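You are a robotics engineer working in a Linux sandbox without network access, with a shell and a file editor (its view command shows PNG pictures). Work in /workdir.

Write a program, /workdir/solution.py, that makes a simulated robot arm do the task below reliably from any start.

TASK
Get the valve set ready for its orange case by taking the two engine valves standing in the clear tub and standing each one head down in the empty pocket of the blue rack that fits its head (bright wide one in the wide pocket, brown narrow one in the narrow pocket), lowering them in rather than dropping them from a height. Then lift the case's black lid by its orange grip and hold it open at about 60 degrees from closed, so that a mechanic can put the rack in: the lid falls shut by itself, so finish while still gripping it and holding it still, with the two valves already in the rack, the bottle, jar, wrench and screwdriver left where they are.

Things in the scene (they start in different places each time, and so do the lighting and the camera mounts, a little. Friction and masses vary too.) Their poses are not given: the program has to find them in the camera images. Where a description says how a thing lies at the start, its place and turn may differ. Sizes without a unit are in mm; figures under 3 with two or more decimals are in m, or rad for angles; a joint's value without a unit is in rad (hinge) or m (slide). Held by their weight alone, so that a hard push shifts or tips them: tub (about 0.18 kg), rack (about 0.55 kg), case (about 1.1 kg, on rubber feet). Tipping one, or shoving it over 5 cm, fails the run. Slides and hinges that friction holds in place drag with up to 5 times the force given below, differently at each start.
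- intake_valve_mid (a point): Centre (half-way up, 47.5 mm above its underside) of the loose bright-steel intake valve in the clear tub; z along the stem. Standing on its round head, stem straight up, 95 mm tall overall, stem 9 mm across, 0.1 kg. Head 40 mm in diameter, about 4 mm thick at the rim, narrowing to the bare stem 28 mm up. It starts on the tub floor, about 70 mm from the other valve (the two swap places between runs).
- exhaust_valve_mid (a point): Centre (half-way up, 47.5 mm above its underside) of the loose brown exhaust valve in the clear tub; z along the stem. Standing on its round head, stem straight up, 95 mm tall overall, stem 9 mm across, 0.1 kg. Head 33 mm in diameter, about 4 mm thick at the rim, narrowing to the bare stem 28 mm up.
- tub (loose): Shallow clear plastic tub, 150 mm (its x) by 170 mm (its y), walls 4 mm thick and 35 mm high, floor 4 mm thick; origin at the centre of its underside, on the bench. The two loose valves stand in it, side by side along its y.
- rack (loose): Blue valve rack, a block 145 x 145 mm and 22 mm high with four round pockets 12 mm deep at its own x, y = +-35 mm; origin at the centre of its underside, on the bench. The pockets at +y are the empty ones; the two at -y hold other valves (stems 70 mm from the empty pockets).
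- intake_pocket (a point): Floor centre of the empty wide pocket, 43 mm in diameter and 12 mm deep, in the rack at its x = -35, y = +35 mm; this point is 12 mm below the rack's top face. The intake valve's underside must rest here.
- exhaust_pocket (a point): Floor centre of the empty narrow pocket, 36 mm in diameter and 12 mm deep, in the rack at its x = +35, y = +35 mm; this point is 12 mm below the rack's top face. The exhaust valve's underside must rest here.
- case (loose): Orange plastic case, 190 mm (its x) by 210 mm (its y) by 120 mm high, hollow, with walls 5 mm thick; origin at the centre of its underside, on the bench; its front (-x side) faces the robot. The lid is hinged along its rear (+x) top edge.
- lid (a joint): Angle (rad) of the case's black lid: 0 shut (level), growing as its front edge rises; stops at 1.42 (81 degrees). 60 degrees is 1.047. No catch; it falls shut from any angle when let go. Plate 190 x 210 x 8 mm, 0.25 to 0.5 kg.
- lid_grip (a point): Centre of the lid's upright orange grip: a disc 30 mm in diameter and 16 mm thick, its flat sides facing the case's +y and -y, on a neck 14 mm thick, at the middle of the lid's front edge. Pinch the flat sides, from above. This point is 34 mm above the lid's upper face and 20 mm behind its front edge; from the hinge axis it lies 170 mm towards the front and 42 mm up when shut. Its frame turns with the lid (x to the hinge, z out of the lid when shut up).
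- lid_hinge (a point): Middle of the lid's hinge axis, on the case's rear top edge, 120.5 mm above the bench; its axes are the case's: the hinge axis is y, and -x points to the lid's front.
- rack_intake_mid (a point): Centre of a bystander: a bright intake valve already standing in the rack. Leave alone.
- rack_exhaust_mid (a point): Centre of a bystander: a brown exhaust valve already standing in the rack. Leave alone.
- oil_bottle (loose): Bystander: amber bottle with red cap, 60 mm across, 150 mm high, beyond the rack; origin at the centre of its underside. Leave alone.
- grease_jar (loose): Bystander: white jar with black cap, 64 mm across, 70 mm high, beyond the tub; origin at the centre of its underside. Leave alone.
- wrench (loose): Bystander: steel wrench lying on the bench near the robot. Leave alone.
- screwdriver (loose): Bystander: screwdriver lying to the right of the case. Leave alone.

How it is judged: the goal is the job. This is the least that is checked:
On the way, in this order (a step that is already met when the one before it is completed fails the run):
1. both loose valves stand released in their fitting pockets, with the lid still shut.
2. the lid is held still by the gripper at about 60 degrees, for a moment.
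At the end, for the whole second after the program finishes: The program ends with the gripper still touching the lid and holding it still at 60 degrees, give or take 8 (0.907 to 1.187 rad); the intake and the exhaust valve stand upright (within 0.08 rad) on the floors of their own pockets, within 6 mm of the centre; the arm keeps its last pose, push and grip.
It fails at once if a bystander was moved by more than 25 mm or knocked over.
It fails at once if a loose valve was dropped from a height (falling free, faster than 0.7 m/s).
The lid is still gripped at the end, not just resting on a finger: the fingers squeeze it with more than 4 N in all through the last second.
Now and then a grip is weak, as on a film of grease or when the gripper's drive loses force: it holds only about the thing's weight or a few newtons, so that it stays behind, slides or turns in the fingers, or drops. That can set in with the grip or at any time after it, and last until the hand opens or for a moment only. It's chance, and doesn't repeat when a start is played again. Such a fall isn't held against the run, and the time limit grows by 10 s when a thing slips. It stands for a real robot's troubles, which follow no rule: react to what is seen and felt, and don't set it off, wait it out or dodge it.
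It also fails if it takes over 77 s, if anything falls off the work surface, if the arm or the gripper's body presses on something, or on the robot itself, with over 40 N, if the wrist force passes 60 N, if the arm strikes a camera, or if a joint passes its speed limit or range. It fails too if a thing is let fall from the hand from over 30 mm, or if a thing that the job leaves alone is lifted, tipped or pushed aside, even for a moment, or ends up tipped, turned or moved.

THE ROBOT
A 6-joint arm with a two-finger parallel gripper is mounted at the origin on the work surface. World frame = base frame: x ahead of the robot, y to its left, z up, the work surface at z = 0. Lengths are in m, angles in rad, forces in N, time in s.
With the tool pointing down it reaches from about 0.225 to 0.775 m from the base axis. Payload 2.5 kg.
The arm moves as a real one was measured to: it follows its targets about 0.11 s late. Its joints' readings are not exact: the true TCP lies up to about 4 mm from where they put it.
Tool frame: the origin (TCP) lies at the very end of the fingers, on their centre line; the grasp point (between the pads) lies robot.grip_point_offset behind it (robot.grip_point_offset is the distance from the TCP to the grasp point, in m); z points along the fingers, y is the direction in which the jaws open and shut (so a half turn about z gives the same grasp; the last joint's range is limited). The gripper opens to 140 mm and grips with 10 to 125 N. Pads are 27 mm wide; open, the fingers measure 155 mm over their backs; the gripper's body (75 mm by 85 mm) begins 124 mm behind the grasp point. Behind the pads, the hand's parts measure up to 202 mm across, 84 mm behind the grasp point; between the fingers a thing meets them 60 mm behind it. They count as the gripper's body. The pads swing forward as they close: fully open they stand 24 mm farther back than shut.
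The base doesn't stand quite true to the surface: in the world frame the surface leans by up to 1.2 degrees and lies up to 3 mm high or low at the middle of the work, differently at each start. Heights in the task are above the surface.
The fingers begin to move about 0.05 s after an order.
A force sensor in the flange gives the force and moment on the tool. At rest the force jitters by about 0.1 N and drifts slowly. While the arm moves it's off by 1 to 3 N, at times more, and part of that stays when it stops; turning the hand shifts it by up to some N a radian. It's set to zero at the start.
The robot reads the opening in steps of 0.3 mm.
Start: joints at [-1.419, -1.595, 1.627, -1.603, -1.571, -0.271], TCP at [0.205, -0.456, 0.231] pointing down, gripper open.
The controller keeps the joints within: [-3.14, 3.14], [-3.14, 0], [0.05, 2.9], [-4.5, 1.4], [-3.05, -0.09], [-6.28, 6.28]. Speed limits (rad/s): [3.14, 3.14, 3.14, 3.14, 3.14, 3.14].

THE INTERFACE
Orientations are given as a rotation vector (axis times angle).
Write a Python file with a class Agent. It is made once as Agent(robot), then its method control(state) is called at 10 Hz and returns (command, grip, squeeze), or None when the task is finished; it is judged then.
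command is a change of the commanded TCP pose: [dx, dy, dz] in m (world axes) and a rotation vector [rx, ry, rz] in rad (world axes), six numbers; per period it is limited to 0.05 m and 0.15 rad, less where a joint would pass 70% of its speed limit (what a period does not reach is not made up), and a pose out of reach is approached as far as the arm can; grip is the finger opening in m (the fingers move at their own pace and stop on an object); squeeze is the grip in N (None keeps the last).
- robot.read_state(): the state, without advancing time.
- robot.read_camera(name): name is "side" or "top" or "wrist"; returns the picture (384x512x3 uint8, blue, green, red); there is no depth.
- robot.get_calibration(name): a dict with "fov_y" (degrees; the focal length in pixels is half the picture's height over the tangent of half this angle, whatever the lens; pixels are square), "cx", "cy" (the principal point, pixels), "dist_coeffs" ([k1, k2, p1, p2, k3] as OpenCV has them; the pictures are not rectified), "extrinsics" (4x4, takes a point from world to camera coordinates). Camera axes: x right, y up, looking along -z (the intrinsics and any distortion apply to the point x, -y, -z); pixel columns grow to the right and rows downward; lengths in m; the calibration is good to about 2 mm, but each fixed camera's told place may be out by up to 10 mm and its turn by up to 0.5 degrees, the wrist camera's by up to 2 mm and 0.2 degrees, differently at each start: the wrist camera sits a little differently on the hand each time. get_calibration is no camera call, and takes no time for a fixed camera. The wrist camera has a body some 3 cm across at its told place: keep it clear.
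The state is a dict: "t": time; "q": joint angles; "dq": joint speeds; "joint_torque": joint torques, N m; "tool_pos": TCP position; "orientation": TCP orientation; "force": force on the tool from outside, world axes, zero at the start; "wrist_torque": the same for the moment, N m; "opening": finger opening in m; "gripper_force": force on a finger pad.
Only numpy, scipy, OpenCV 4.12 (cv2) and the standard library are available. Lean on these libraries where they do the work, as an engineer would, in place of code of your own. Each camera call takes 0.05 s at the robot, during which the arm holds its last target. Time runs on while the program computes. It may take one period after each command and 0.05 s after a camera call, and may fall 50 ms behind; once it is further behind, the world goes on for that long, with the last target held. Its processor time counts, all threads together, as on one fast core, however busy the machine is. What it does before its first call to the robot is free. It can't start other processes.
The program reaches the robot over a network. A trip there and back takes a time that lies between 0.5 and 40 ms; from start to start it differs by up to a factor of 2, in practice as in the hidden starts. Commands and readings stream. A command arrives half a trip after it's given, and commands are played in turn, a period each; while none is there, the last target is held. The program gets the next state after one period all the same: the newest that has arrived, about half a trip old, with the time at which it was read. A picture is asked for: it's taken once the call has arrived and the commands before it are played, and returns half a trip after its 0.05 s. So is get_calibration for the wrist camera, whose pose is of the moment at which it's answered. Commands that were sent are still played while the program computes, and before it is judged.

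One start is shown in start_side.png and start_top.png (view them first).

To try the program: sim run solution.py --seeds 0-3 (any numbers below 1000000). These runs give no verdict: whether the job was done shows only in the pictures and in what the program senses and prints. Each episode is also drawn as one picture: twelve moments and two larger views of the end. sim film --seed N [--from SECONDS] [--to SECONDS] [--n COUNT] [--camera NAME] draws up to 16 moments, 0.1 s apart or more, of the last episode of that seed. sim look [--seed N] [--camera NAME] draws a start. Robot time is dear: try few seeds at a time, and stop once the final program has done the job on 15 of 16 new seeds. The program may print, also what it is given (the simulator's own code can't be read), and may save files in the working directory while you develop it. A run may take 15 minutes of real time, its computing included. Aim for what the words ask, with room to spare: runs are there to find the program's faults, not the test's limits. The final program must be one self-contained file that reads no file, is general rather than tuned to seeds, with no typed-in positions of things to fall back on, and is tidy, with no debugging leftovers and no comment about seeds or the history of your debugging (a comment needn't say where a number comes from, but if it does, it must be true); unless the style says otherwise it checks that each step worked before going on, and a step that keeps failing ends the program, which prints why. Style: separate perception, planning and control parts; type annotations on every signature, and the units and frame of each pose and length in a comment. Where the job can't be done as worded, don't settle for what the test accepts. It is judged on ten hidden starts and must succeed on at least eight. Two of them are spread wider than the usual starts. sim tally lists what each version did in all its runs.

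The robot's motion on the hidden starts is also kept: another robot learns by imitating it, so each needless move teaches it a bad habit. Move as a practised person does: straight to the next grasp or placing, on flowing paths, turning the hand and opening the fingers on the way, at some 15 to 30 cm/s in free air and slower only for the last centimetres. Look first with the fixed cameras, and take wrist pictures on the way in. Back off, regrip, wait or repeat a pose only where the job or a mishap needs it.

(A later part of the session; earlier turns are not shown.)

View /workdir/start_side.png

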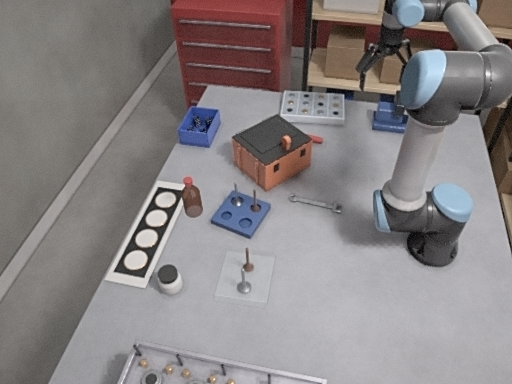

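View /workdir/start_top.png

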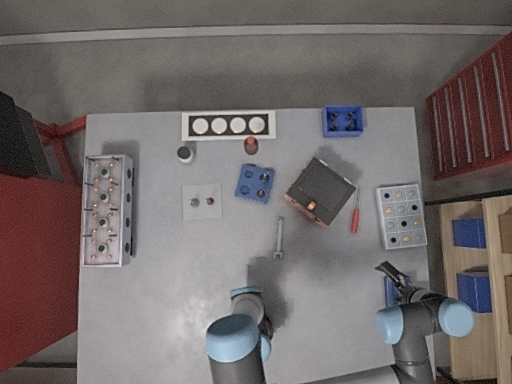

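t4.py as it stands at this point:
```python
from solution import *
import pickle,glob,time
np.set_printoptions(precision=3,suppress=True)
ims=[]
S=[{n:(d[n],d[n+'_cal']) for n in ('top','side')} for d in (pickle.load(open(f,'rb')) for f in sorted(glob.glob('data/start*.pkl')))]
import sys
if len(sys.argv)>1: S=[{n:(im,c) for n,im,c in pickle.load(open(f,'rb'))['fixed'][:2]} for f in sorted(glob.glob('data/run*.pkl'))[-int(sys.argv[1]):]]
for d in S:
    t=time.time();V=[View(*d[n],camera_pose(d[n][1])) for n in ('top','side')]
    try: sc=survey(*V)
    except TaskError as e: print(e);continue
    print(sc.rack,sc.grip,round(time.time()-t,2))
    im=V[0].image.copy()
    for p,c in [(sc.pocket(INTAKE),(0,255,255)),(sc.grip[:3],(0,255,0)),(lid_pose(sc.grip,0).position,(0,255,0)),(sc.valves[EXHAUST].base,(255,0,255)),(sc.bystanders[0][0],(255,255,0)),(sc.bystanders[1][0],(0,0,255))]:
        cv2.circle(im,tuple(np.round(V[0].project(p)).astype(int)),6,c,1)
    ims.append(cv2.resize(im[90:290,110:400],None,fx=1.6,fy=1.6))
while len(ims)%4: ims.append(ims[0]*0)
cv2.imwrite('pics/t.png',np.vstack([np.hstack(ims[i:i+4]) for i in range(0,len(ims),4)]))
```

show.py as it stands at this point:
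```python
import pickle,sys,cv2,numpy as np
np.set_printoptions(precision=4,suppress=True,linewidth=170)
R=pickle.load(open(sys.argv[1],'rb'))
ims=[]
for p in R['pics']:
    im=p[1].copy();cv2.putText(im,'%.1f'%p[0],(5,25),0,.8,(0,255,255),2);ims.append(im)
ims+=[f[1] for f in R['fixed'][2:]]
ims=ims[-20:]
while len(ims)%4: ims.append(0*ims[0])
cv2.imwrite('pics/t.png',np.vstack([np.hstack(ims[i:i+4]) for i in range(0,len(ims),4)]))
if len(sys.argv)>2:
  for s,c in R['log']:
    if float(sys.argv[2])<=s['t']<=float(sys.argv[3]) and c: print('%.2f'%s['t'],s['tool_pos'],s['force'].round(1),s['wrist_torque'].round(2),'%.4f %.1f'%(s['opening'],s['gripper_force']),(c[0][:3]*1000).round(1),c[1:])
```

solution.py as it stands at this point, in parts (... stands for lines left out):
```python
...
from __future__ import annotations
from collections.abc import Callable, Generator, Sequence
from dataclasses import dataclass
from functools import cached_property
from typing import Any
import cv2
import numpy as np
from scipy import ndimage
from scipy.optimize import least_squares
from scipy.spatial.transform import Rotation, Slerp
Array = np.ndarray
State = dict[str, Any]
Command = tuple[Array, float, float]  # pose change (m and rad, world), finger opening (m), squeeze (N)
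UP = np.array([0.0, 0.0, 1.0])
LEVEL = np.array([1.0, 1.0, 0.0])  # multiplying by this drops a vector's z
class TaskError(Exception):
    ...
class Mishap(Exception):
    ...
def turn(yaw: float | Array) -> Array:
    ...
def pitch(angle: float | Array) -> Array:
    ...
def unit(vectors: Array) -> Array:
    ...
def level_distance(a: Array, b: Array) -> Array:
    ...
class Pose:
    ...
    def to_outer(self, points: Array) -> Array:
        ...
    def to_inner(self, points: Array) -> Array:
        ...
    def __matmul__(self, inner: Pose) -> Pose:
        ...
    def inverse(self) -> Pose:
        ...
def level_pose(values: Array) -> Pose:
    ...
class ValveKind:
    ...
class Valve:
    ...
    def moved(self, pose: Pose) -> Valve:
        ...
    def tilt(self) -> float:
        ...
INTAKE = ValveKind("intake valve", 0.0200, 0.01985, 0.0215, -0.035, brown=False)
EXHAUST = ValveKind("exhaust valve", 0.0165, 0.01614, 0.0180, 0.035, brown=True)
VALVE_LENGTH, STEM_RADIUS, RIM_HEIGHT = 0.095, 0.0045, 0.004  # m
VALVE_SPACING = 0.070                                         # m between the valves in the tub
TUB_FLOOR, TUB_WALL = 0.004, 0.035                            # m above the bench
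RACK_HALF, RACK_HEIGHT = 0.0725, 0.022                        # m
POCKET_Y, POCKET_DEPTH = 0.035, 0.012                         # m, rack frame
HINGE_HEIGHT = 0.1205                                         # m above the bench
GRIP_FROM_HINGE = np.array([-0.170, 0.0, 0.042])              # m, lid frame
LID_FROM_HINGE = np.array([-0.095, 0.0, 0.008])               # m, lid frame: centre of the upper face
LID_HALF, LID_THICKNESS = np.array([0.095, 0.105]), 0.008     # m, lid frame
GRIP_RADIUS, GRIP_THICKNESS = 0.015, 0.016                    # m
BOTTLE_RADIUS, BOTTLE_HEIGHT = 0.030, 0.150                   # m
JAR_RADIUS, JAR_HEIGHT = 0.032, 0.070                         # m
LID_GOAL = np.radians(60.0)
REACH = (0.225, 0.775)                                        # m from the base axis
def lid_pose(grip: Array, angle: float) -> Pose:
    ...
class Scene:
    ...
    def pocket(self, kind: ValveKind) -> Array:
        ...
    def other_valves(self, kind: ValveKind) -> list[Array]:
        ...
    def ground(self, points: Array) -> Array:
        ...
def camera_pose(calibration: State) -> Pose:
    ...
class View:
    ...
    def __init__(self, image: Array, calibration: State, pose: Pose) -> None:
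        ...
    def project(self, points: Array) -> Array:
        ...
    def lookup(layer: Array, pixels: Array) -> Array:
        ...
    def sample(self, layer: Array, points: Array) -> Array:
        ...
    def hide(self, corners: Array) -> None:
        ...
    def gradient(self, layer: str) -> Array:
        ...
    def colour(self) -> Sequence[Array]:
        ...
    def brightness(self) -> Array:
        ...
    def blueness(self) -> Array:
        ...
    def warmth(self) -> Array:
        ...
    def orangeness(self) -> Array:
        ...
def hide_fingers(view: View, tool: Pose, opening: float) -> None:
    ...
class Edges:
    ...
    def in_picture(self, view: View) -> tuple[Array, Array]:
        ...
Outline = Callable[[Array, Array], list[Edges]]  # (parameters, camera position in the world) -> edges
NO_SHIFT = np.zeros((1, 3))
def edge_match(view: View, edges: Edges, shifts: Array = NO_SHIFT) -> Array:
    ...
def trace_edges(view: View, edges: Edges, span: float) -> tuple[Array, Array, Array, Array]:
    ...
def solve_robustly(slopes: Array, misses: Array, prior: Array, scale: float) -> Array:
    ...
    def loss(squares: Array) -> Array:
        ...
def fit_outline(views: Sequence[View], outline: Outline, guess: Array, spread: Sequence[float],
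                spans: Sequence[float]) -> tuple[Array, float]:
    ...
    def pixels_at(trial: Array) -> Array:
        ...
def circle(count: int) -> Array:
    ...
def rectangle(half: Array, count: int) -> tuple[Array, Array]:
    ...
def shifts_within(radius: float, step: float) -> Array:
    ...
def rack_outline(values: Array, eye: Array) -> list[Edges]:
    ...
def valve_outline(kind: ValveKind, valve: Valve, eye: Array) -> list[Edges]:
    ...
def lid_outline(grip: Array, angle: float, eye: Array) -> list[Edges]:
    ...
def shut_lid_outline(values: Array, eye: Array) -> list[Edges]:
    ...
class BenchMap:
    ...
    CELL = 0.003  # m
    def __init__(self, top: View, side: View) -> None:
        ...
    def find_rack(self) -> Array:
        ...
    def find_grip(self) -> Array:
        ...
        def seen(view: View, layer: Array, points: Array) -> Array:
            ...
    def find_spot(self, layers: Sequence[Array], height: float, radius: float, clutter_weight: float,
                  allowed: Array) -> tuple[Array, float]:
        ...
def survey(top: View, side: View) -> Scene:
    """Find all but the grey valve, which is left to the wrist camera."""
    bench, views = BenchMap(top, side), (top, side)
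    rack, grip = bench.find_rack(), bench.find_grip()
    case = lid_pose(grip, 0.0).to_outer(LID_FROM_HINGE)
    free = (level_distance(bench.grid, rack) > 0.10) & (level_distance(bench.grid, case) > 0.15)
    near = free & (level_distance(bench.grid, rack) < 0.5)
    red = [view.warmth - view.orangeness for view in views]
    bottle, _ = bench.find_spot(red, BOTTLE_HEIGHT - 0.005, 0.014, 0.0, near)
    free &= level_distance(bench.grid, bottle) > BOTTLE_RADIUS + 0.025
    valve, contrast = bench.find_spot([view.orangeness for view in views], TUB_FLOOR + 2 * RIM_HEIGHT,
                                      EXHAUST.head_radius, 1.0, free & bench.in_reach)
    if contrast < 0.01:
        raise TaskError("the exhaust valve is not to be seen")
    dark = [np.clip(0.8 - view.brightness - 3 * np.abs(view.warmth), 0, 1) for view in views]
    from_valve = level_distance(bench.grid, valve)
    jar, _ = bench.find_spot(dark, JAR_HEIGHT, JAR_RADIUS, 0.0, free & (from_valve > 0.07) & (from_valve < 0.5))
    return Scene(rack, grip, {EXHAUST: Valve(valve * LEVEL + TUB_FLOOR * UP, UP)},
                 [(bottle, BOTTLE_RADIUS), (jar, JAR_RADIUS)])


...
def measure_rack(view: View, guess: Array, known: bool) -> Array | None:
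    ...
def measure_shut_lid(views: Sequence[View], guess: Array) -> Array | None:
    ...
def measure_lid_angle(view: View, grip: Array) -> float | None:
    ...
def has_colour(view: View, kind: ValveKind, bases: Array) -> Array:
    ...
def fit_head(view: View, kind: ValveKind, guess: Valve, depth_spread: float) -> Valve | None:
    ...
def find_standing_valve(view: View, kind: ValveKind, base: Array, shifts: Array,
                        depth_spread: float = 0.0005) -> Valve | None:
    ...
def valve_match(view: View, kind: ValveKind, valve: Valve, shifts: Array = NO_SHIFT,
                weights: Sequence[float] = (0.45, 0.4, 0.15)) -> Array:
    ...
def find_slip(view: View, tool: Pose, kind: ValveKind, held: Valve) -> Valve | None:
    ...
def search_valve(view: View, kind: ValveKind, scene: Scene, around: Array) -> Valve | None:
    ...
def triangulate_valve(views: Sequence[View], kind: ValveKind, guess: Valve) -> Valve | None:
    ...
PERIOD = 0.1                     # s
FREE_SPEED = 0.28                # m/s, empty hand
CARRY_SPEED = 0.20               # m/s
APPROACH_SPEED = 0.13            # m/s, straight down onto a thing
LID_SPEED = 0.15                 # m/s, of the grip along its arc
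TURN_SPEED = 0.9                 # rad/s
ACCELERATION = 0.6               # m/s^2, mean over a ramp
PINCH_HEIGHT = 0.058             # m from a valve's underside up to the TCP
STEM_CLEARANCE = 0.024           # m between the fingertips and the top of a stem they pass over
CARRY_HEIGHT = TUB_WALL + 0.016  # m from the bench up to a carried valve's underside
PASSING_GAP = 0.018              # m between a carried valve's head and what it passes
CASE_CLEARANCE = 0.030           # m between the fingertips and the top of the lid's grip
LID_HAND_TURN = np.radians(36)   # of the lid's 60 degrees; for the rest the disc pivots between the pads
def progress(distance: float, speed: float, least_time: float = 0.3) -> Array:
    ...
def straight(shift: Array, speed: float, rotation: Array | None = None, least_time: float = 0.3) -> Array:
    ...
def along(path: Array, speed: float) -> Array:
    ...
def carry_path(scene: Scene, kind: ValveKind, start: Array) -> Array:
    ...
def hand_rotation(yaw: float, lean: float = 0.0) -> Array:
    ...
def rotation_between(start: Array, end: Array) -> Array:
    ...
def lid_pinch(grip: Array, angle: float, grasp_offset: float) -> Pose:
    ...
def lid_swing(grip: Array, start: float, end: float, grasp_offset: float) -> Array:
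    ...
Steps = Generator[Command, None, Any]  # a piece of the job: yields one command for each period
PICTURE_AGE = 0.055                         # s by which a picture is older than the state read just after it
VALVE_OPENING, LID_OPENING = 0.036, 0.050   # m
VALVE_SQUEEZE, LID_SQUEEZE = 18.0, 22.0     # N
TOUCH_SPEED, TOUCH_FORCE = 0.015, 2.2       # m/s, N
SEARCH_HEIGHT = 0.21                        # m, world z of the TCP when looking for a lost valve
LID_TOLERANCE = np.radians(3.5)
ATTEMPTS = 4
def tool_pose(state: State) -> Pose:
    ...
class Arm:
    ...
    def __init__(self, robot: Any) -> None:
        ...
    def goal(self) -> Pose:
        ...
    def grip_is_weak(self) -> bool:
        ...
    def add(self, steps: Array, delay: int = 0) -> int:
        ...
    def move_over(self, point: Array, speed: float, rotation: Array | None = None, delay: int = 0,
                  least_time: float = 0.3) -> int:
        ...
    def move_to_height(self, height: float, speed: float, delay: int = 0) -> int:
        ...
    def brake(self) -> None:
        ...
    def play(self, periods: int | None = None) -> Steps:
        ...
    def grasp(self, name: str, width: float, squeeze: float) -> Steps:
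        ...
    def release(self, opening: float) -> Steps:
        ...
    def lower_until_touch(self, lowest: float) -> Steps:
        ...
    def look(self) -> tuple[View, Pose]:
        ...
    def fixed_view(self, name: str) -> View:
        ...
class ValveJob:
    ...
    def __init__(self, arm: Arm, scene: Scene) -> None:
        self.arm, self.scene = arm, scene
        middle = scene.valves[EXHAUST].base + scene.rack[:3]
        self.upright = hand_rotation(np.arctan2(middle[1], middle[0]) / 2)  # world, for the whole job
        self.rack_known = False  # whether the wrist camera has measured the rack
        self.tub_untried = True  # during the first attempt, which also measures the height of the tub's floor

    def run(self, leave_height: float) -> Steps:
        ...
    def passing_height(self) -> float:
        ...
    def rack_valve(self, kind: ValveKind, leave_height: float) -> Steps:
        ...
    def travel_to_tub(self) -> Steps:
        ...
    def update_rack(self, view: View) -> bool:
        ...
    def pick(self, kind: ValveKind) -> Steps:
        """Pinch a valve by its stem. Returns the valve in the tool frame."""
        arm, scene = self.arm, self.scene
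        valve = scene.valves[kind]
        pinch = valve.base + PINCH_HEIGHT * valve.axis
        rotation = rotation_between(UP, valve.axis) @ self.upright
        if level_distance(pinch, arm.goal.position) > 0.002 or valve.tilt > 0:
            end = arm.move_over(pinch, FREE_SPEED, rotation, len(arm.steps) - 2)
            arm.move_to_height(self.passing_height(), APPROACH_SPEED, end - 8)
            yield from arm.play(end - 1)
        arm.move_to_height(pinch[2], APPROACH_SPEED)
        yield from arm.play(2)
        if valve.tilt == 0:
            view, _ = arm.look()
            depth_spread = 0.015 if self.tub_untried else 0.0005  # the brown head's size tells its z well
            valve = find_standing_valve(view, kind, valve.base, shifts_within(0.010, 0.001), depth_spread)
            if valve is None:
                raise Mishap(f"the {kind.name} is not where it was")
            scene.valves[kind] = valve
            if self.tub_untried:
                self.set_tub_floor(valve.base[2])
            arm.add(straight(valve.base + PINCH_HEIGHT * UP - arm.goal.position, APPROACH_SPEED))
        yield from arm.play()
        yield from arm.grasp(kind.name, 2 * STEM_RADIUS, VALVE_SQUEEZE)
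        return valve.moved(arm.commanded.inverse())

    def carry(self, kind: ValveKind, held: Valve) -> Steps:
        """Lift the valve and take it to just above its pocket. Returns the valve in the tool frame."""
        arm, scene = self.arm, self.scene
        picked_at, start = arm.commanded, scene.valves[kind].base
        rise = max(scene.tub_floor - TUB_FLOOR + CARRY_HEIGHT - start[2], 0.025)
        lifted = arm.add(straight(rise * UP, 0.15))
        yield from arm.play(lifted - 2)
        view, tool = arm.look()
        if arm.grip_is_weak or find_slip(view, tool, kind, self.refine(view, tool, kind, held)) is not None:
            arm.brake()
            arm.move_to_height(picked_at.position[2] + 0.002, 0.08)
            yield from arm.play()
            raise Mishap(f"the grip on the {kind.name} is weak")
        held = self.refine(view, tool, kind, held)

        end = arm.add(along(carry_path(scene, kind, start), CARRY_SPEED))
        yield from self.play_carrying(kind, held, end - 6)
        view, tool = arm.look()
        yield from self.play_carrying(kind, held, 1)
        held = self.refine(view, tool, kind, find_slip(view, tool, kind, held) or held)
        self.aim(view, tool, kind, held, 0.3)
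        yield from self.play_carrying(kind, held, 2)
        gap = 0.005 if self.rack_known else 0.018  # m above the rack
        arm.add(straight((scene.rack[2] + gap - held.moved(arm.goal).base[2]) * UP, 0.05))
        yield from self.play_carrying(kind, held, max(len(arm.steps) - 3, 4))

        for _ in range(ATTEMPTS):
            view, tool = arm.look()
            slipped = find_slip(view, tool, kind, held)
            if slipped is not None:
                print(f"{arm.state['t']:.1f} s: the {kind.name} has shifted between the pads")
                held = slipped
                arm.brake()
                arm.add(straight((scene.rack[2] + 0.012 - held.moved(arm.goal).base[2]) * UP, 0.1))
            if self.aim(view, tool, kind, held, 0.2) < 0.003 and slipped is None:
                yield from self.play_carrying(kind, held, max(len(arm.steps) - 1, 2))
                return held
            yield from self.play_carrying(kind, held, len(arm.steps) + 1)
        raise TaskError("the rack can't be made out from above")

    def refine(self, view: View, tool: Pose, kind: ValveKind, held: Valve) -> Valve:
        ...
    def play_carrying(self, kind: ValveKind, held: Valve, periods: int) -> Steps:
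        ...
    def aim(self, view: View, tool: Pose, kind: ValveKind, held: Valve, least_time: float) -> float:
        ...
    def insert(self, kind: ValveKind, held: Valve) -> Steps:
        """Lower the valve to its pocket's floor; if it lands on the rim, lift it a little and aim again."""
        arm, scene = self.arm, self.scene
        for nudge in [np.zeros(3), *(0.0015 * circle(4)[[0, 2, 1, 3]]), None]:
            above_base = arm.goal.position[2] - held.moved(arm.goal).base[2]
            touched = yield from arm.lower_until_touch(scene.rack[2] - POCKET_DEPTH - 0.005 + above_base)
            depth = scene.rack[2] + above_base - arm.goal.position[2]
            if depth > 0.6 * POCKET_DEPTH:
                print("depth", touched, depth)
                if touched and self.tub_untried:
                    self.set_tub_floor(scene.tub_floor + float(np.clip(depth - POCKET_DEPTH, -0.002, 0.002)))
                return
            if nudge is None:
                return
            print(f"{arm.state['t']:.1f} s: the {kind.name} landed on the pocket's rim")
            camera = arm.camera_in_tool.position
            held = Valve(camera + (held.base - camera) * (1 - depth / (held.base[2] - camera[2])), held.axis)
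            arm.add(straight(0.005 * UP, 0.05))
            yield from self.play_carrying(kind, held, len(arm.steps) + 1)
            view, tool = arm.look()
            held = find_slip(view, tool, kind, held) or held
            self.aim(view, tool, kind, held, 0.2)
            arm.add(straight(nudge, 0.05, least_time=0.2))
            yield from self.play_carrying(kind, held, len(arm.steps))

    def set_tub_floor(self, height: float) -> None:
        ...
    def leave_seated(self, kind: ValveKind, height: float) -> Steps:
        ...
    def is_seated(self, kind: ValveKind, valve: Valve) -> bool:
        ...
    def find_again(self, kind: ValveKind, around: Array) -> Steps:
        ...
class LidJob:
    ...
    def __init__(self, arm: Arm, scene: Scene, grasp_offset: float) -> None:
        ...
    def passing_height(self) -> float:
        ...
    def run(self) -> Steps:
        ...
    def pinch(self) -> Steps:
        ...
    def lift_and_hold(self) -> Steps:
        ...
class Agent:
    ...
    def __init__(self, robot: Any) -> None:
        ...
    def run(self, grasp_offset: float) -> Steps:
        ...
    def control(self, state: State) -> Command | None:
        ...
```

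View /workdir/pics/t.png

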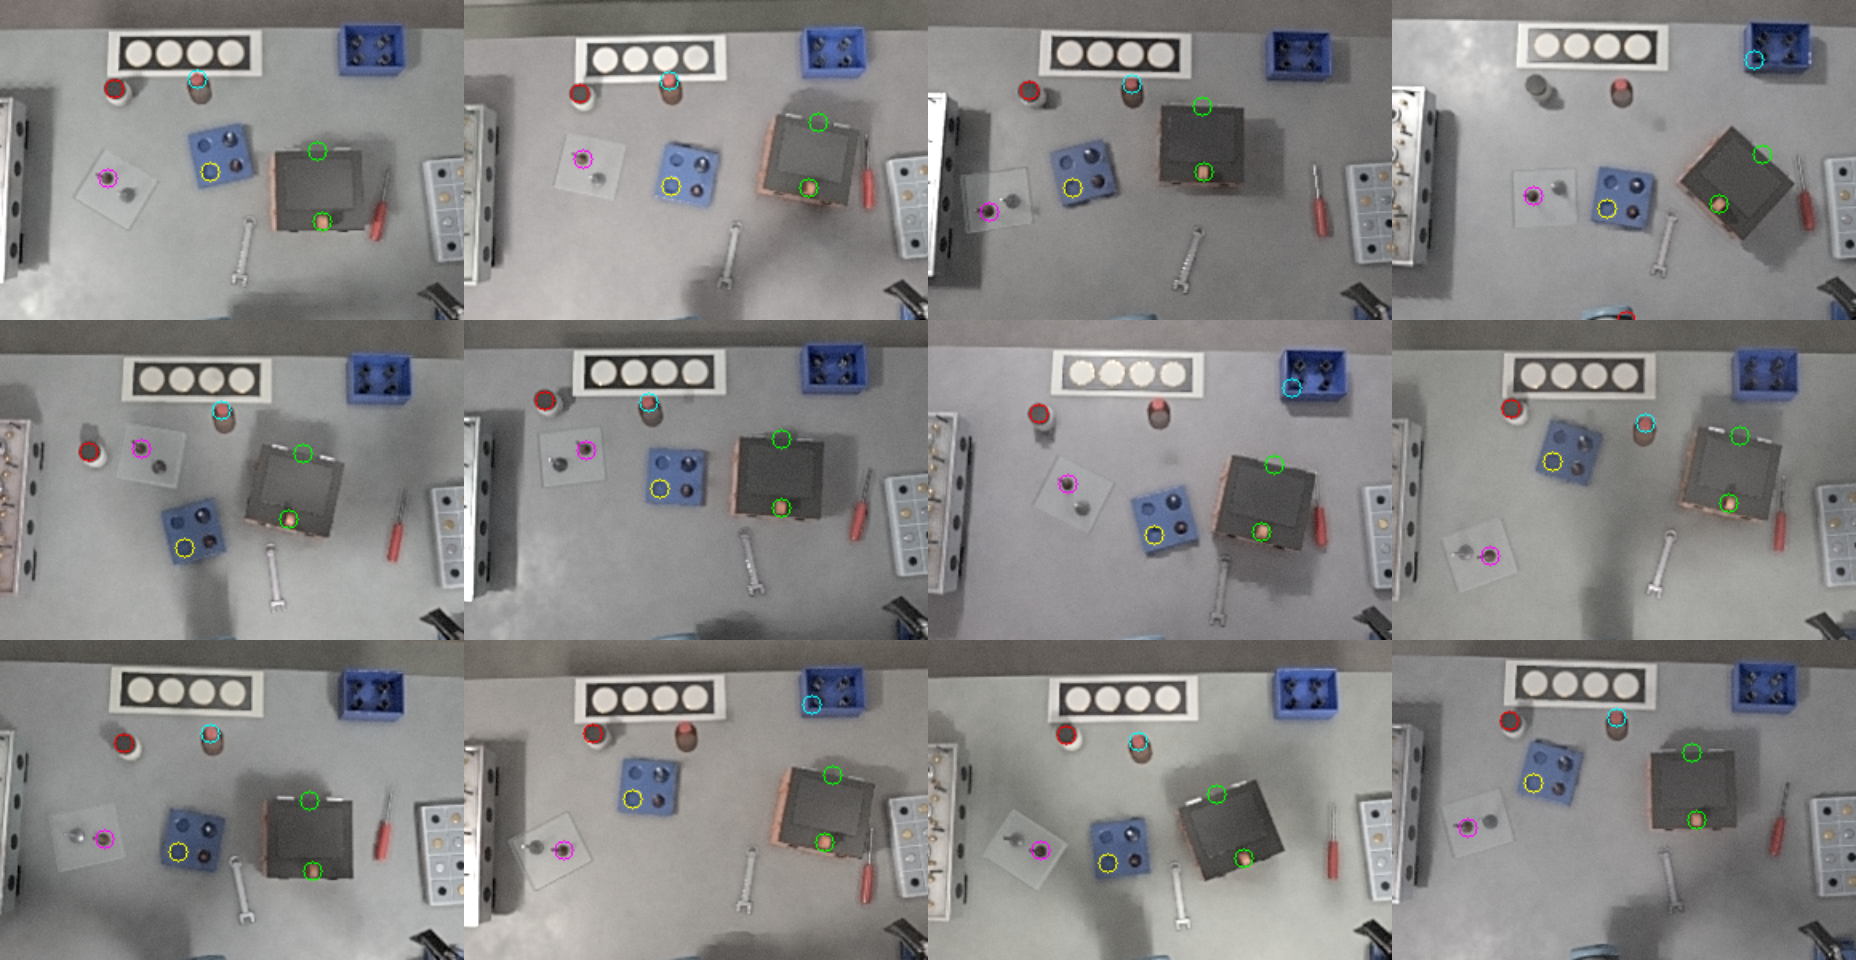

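```bash
cd /workdir; python3 - <<'E'
s=open('solution.py').read()
s=s.replace("red = [view.warmth - view.orangeness for view in views]","red = [np.maximum(view.warmth - np.abs(view.orangeness), 0) for view in views]")
s=s.replace('''    free = (level_distance(bench.grid, rack) > 0.10) & (level_distance(bench.grid, case) > 0.15)
    near = free & (level_distance(bench.grid, rack) < 0.5)
''','''    from_rack = level_distance(bench.grid, rack)
    free = (from_rack > 0.10) & (level_distance(bench.grid, case) > 0.15) & (np.linalg.norm(bench.grid, axis=-1) > 0.3)
''').replace("0.014, 0.0, near)","0.014, 0.0, free & (from_rack < 0.5))")
s=s.replace('''                    self.set_tub_floor(scene.tub_floor + float(np.clip(depth - POCKET_DEPTH, -0.002, 0.002)))
''','''                    felt = self.pinched_at - (arm.goal.position[2] - scene.rack[2] + POCKET_DEPTH)
                    print("floor", scene.tub_floor, felt)
                    self.set_tub_floor(float(np.clip(felt, scene.tub_floor - 0.002, scene.tub_floor + 0.002)))
''')
s=s.replace('''        picked_at, start = arm.commanded, scene.valves[kind].base
''','''        start = scene.valves[kind].base
''').replace("picked_at.position[2] + 0.002","self.pinched_at + 0.002")
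s=s.replace('''        return valve.moved(arm.commanded.inverse())''','''        self.pinched_at = arm.commanded.position[2]
        return valve.moved(arm.commanded.inverse())''')
s=s.replace('''        self.tub_untried = True ''','''        self.pinched_at = 0.0    # m, world z of the TCP at the last pinch
        self.tub_untried = True ''')
open('solution.py','w').write(s)
E
python3 t4.py >/dev/null; cat solution.py rec.py > dev.py; sim run dev.py --seeds 6-9 | grep -v drawn
```

View /workdir/pics/t.png

```text
seed 6: ran (25.52 s, 0.25 s of it while the program computed)
  peaks (forces smoothed over 0.04 s; joint_speed as a share of its limit): {'wrist_N': 14.75, 'joint_speed': 0.41}
  printed:
    depth True 0.010287187705537201
    floor 0.010611544205694158 0.009156869419738575
    seated 0.6494211361153602
    depth True 0.010417672253578952
    seated 0.8789711295671012
    grip [ 0.5184 -0.2755  0.1582 -0.2094]
    grip [ 0.5181 -0.2753  0.1584 -0.2088]
    angle 60.414426208872335
    data/run1799216254.540.pkl
seed 7: ran (22.24 s, 0.25 s of it while the program computed)
  peaks (forces smoothed over 0.04 s; joint_speed as a share of its limit): {'wrist_N': 17.16, 'joint_speed': 0.39}
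  printed:
    depth True 0.009357913609755256
    floor 0.008978636793219256 0.006517359076116877
    seated 0.7037690416857383
    depth True 0.011552814413273896
    seated 0.8741734628313342
    grip [ 0.441  -0.2419  0.1558 -0.1977]
    grip [ 0.4409 -0.2417  0.1561 -0.2005]
    angle 58.00822440250901
    data/run1799216250.637.pkl
seed 8: ran (23.2 s, 0.24 s of it while the program computed)
  peaks (forces smoothed over 0.04 s; joint_speed as a share of its limit): {'wrist_N': 24.49, 'joint_speed': 0.35}
  printed:
    depth True 0.010539437282248404
    floor 0.004697665372839093 0.0038307148869611285
    seated 0.7670753619849336
    depth True 0.010451717893448884
    seated 0.8475229095680972
    grip [ 0.3998 -0.2438  0.161   0.0125]
    grip [ 0.3997 -0.2213  0.1605  0.0112]
    angle 60.12195620245132
    data/run1799216257.096.pkl
seed 9: ran (24.83 s, 0.27 s of it while the program computed)
  peaks (forces smoothed over 0.04 s; joint_speed as a share of its limit): {'wrist_N': 23.25, 'joint_speed': 0.39}
  printed:
    depth True 0.010713632381076268
    floor 0.003552907292558604 0.0012735400766458599
    seated 0.7856689736343836
    depth True 0.01075425693440632
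    seated 0.8307909560725826
    grip [ 0.458  -0.3248  0.1613 -0.2277]
    grip [ 0.4576 -0.3261  0.1609 -0.2277]
    angle 59.68847362969172
    data/run1799216260.067.pkl
4 run
```

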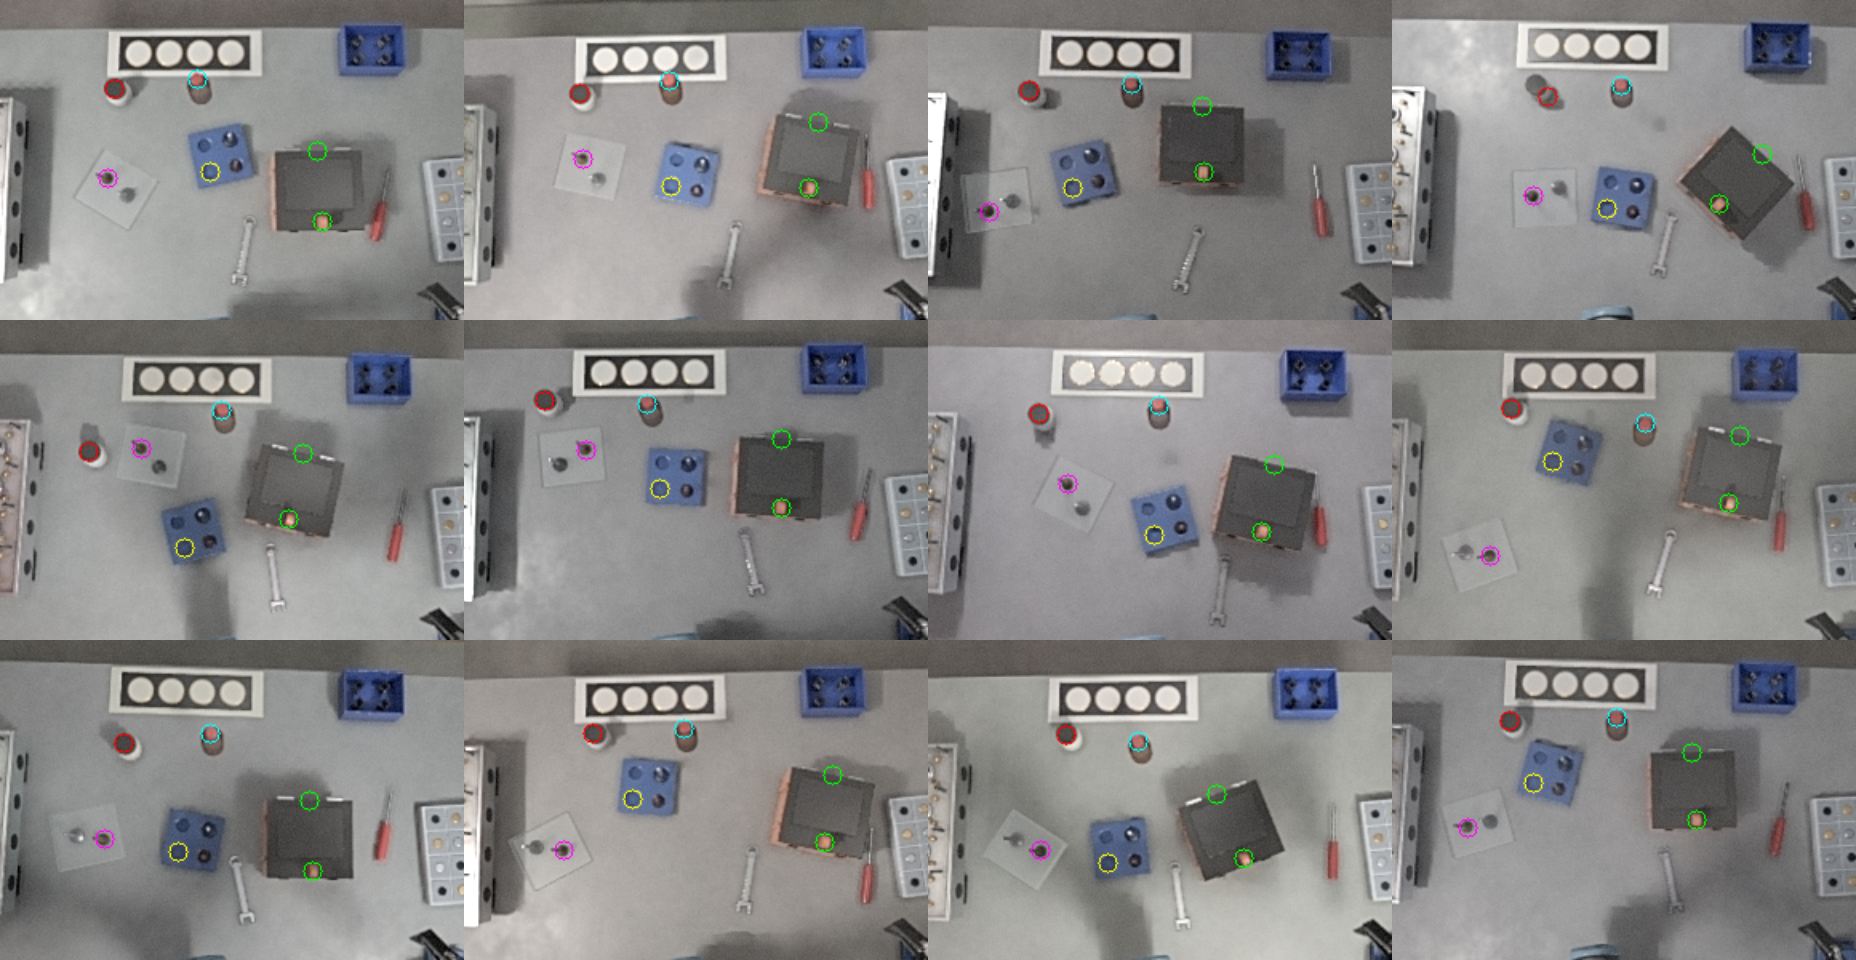

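```bash
cd /workdir; python3 show.py data/run1799216257.096.pkl; cat > prof.py <<'E'
import pickle,sys,cv2,numpy as np
ims=[]
for f in sys.argv[1:]:
    L=pickle.load(open(f,'rb'))['log'];t=np.array([s['t'] for s,c in L]);P=np.array([s['tool_pos'] for s,c in L]);F=np.array([s['force'] for s,c in L])
    v=np.linalg.norm(np.diff(P,axis=0),axis=1)/np.diff(t)
    im=np.full((330,1900,3),255,'u1');k=1400/t[-1]
    for y in (0,.1,.2,.3): cv2.line(im,(0,int(320-y*1000)),(1400,int(320-y*1000)),(220,220,220))
    cv2.polylines(im,[np.c_[t[1:]*k,320-v*1000].astype('i4')],0,(0,0,255));cv2.polylines(im,[np.c_[t*k,320-P[:,2]*1000].astype('i4')],0,(255,0,0))
    cv2.polylines(im,[np.c_[t*k,320-np.array([s['opening'] for s,c in L])*1000].astype('i4')],0,(0,160,0))
    cv2.polylines(im,[np.c_[1650-P[:,1]*500,400-P[:,0]*500].astype('i4')],0,(0,0,0));ims.append(im)
cv2.imwrite('pics/p.png',np.vstack(ims))
E
python3 prof.py data/run17992162*.pkl
```

View /workdir/pics/t.png

View /workdir/pics/p.png

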